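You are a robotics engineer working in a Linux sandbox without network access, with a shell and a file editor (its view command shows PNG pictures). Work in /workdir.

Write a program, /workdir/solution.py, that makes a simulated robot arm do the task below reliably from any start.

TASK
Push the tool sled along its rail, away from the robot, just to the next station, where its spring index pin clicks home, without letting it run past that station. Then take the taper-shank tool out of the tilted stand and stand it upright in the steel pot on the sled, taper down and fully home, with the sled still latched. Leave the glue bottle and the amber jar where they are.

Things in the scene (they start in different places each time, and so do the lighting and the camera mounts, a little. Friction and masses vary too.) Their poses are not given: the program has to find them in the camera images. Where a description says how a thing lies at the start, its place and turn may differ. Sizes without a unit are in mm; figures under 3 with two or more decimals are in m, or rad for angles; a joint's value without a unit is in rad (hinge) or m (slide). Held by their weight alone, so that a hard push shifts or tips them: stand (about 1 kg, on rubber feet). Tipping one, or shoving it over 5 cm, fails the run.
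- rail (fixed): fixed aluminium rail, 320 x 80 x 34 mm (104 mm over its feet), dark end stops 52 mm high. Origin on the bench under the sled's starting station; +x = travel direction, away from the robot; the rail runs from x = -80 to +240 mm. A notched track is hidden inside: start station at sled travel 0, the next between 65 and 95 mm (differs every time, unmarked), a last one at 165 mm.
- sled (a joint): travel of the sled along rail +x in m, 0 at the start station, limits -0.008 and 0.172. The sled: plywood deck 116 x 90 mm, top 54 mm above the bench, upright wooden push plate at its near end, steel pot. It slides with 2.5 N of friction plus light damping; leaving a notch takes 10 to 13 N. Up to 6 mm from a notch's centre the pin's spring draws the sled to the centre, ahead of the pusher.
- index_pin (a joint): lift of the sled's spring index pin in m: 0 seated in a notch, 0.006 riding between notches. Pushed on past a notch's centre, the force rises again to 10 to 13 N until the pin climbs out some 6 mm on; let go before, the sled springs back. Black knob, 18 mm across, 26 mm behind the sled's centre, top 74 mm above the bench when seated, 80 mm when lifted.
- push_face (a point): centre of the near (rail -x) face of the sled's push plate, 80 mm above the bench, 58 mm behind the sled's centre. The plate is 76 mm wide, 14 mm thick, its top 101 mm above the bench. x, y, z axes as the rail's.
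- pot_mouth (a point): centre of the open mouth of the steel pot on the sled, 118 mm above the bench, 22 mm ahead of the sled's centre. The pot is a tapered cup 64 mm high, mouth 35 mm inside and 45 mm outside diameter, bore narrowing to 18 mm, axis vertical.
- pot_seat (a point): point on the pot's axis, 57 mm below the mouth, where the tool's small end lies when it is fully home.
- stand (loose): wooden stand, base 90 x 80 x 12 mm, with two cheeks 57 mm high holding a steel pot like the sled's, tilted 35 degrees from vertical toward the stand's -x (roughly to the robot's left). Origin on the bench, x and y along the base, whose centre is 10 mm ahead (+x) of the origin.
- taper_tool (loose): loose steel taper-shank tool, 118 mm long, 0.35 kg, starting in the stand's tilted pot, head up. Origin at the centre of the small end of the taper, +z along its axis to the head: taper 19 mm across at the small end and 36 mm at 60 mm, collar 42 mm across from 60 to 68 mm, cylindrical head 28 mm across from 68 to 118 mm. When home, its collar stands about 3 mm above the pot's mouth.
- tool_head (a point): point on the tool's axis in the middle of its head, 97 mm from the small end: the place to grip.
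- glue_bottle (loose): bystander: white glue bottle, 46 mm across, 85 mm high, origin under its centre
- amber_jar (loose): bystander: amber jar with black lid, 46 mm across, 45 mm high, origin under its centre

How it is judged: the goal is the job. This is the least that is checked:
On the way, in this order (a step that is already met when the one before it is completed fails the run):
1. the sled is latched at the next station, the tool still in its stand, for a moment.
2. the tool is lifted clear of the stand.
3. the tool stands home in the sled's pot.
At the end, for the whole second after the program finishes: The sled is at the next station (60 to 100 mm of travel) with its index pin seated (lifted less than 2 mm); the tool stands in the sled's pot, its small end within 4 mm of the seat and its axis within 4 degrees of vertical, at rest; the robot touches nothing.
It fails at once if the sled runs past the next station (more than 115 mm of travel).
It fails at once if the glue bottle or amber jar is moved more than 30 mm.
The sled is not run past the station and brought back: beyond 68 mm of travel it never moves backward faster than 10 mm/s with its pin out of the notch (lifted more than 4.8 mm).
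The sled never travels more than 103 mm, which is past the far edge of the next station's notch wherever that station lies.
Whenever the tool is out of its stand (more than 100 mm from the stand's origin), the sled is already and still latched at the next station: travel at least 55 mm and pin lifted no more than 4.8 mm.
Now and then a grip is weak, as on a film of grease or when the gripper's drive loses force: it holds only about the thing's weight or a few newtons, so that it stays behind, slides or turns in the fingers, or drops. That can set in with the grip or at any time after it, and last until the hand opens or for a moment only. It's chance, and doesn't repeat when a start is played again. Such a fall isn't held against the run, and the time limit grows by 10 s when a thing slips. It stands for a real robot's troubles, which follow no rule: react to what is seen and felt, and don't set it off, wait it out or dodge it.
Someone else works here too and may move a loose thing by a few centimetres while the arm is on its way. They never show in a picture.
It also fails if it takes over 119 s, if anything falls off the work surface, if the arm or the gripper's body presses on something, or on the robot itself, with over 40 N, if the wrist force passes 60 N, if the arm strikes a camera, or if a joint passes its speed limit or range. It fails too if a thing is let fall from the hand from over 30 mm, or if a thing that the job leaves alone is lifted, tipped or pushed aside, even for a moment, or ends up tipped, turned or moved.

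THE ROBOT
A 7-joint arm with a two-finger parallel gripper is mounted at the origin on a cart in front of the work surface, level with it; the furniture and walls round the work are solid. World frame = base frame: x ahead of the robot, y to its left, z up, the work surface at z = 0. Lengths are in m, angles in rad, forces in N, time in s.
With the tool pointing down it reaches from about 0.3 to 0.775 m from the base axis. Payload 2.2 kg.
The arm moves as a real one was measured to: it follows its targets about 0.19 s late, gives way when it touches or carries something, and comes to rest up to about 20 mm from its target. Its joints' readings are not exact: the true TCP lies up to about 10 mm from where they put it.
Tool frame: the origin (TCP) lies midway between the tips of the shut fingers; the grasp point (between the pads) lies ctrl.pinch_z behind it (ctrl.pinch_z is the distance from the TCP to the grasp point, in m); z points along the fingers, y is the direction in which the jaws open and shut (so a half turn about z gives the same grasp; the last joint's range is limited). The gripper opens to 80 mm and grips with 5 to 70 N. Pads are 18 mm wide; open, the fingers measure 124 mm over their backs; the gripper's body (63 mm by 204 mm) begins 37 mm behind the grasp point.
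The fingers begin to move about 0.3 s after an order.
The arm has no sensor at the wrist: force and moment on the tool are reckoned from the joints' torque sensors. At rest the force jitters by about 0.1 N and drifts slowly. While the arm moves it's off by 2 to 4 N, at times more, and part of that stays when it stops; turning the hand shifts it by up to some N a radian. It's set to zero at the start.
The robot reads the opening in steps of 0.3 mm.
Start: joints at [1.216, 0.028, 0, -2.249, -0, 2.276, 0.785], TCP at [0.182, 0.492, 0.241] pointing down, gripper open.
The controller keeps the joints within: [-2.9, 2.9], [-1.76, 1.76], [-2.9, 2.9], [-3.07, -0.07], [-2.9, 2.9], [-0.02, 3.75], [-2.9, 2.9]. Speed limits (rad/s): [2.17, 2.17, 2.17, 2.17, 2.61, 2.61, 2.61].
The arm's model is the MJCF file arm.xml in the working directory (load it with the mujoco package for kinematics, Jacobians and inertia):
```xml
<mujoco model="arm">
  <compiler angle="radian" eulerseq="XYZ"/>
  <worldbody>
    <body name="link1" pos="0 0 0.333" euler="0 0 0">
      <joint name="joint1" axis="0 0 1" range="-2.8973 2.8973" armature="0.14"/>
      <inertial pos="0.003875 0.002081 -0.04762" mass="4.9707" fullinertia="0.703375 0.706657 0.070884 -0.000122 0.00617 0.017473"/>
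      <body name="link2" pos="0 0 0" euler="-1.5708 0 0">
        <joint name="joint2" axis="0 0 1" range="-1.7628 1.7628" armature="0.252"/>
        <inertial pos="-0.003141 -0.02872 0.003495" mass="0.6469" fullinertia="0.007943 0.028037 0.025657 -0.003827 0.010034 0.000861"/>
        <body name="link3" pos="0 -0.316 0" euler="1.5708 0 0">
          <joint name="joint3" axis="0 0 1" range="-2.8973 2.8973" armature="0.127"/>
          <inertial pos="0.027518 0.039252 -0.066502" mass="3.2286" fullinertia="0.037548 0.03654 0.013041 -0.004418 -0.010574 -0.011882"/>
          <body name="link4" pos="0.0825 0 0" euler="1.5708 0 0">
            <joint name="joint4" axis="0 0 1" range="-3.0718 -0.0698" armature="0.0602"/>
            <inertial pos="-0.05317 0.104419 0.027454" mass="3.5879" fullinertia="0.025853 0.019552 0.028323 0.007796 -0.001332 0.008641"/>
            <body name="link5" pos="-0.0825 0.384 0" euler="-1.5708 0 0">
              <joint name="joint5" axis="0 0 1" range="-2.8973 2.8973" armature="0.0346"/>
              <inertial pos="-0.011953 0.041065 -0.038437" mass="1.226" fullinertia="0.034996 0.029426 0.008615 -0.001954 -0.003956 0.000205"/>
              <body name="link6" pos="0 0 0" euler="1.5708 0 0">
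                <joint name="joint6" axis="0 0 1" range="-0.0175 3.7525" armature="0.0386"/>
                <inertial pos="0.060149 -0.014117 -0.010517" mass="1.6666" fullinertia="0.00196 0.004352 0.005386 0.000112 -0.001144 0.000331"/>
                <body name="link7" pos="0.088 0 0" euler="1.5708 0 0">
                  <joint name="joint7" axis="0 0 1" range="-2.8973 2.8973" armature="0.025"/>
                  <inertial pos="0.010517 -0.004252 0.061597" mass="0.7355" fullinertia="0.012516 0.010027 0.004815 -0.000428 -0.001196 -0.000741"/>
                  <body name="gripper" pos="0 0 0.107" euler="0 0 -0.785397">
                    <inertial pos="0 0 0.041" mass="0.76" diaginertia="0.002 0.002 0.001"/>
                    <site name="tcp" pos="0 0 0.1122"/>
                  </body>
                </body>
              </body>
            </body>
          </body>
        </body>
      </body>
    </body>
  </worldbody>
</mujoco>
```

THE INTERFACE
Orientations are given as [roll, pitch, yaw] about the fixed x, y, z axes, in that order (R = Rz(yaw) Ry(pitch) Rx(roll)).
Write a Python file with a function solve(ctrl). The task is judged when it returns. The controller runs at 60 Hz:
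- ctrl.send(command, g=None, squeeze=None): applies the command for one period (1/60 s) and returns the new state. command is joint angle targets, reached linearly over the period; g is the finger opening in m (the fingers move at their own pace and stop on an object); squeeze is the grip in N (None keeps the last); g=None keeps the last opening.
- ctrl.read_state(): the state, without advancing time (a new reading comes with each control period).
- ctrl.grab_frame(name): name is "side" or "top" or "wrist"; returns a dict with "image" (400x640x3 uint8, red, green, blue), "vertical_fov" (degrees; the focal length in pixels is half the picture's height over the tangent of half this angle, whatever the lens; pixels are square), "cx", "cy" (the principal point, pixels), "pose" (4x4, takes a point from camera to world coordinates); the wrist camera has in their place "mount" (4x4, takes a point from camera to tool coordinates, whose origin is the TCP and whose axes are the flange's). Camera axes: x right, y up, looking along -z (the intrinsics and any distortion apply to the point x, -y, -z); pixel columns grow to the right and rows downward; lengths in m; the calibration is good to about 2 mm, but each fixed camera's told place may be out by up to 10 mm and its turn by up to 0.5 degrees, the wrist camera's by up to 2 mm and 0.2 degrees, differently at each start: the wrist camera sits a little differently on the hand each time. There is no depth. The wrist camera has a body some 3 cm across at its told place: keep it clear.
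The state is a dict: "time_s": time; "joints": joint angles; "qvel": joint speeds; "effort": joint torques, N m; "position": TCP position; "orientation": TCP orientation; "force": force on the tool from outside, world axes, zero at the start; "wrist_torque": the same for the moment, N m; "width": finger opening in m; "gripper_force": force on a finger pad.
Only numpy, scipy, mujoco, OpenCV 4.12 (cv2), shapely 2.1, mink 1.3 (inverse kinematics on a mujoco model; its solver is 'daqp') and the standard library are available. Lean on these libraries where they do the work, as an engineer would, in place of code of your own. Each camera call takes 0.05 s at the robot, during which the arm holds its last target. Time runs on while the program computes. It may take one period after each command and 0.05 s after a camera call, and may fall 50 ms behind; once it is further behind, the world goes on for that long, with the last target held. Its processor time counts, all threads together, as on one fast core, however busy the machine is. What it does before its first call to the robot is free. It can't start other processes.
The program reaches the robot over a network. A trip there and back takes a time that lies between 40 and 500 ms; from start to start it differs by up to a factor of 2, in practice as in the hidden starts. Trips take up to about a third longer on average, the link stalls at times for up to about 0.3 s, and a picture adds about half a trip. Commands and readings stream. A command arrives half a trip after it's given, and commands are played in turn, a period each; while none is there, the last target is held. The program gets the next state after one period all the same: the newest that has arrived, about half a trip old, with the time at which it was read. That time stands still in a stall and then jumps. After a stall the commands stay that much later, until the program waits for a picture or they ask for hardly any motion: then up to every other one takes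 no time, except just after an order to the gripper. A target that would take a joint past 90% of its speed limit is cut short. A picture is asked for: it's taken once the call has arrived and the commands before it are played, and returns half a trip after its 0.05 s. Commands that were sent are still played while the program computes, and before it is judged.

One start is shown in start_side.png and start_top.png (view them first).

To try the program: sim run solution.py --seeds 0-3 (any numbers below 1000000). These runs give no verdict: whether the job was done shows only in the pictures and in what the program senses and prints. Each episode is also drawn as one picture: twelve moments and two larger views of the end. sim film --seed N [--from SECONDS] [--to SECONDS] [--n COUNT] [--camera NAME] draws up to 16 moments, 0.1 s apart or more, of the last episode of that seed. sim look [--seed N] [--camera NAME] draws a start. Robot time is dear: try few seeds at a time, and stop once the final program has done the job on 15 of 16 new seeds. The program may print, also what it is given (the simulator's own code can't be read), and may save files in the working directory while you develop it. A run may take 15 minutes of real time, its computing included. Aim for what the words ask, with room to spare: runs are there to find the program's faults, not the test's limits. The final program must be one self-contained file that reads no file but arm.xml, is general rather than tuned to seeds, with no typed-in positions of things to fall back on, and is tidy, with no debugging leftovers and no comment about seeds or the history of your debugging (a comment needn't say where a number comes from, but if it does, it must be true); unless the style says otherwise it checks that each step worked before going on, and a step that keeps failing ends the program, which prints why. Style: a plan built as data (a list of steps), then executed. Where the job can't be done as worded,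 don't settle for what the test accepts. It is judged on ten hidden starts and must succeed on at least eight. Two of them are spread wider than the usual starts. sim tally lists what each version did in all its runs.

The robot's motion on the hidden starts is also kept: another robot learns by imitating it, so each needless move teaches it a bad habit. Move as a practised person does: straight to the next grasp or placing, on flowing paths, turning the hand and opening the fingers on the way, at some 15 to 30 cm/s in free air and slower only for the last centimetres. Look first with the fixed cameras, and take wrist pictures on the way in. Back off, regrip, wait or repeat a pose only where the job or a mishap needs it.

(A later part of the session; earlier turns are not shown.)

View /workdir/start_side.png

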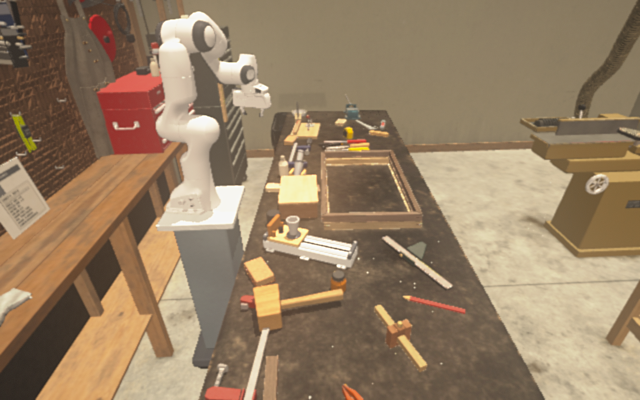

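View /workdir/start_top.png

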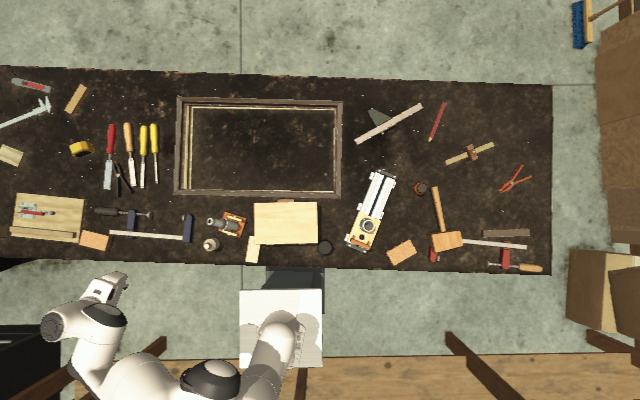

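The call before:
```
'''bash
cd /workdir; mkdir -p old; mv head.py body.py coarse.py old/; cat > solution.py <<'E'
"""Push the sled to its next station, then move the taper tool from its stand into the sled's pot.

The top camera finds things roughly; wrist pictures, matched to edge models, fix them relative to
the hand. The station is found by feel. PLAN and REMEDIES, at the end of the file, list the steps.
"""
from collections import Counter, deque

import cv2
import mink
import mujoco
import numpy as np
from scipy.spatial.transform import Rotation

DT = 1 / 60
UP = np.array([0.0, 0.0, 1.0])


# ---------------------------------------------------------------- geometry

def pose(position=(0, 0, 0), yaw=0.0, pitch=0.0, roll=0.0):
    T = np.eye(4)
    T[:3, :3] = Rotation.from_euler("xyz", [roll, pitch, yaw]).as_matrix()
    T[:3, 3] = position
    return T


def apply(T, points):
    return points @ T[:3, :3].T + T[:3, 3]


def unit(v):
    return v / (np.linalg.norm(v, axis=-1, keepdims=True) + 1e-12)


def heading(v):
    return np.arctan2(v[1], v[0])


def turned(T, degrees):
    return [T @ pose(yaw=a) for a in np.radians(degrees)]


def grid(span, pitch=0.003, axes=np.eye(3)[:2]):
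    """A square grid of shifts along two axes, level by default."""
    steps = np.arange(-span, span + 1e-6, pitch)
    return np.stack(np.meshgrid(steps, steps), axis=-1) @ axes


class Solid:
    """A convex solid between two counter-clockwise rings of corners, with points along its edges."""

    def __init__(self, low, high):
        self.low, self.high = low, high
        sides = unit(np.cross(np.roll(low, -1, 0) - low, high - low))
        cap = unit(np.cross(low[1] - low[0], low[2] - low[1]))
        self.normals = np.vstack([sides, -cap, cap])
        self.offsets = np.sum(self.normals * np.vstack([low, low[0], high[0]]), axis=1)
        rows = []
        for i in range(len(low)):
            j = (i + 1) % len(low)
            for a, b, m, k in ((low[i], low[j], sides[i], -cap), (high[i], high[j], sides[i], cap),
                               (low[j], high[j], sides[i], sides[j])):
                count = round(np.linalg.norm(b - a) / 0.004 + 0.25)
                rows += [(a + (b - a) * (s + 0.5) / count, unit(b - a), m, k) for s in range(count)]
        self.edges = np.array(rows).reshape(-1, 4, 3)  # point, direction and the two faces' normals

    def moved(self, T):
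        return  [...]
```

View /workdir/m2.png

```text
seed 6: ran (39.65 s, 1.05 s of it while the program computed)
  peaks (forces smoothed over 0.04 s; joint_speed as a share of its limit): {'wrist_N': 18.38, 'joint_speed': 0.34}
  printed:
    top view: rail 0.92, stand 0.87
    sled fit 0.71
    latched at 95 mm
    stand fit 0.93, tool fit 0.93, 13 mm from where expected
      [19.8] grip err [ 0.3 -0.4  1.6] held [ 1.3 -0.3 87.2] [-0.  0. -1.]
    carry: the tool stayed behind in its stand
    stand fit 0.92, tool fit 0.93, 1 mm from where expected
      [27.9] grip err [ 0.2 -0.1  1.5] held [ 0.9 -0.2 87.4] [ 0.  0. -1.]
    held tool fit 0.92, sled fit 0.76
      [32.6] sight_pot err [ 0.3 -1.3 -1. ] held [ 2.6 -0.8 87.9] [-0.    0.01 -1.  ]
    tool set down 6 mm above the seat
    tool fit 0.93: 0.8 mm from the seat, leaning 0.1 degrees
    done: the sled is latched and the tool is home
    data/r15566116644.pkl
seed 7: ran (36.34 s, 0.89 s of it while the program computed)
  peaks (forces smoothed over 0.04 s; joint_speed as a share of its limit): {'wrist_N': 18.73, 'joint_speed': 0.35}
  printed:
    top view: rail 0.92, stand 0.85
    sled fit 0.68
    latched at 76 mm
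    stand fit 0.89, tool fit 0.90, 11 mm from where expected
      [18.3] grip err [ 0.4 -0.4  1.4] held [ 1.  -0.5 87.2] [ 0.  0. -1.]
    held tool fit 0.93, sled fit 0.91
      [22.8] sight_pot err [ 0.2 -1.   2. ] held [ 2.  -1.9 87.2] [ 0.    0.01 -1.  ]
    tool set down 6 mm above the seat
    tool fit 0.91: 2.8 mm from the seat, leaning 0.4 degrees
    tool fit 0.91: 1.8 mm from the seat, leaning 0.6 degrees
    done: the sled is latched and the tool is home
    data/r15550766966.pkl
seed 8: ran (35.33 s, 0.83 s of it while the program computed)
  peaks (forces smoothed over 0.04 s; joint_speed as a share of its limit): {'wrist_N': 18.81, 'joint_speed': 0.61}
  printed:
    top view: rail 0.93, stand 0.89
    sled fit 0.67
    latched at 92 mm
    stand fit 0.87, tool fit 0.81, 11 mm from where expected
      [18.2] grip err [1.6 1.9 0.2] held [-25.5  -0.5  84.4] [ 0.25  0.   -0.97]
    held tool fit 0.91, sled fit 0.90
      [22.5] sight_pot err [-0.7  0.5  1. ] held [-24.4  -2.5  83.3] [ 0.25  0.02 -0.97]
    tool set down 4 mm above the seat
    tool fit 0.84: 2.0 mm from the seat, leaning 0.1 degrees
    tool fit 0.94: 0.9 mm from the seat, leaning 0.6 degrees
    done: the sled is latched and the tool is home
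    data/r15548581654.pkl
seed 9: ran (35.75 s, 0.89 s of it while the program computed)
  peaks (forces smoothed over 0.04 s; joint_speed as a share of its limit): {'wrist_N': 18.69, 'joint_speed': 0.37}
  printed:
    top view: rail 0.94, stand 0.88
    sled fit 0.71
    latched at 88 mm
    stand fit 0.91, tool fit 0.91, 11 mm from where expected
      [18.6] grip err [-0.3  0.9  1.5] held [ 0.2  0.5 87.8] [ 0.  0. -1.]
    held tool fit 0.89, sled fit 0.88
      [23.1] sight_pot err [ 0.1 -0.4 -1.5] held [ 0.9 -0.9 87.1] [ 0.    0.02 -1.  ]
    tool set down 5 mm above the seat
    tool fit 0.92: 3.5 mm from the seat, leaning 0.2 degrees
    tool fit 0.95: 2.0 mm from the seat, leaning 0.3 degrees
    done: the sled is latched and the tool is home
    data/r15549634999.pkl
seed 6 drawn, picture: /workdir/pics/film_15_6.png
seed 7 drawn, picture: /workdir/pics/film_15_7.png
seed 8 drawn, picture: /workdir/pics/film_15_8.png
seed 9 drawn, picture: /workdir/pics/film_15_9.png
4 run
```

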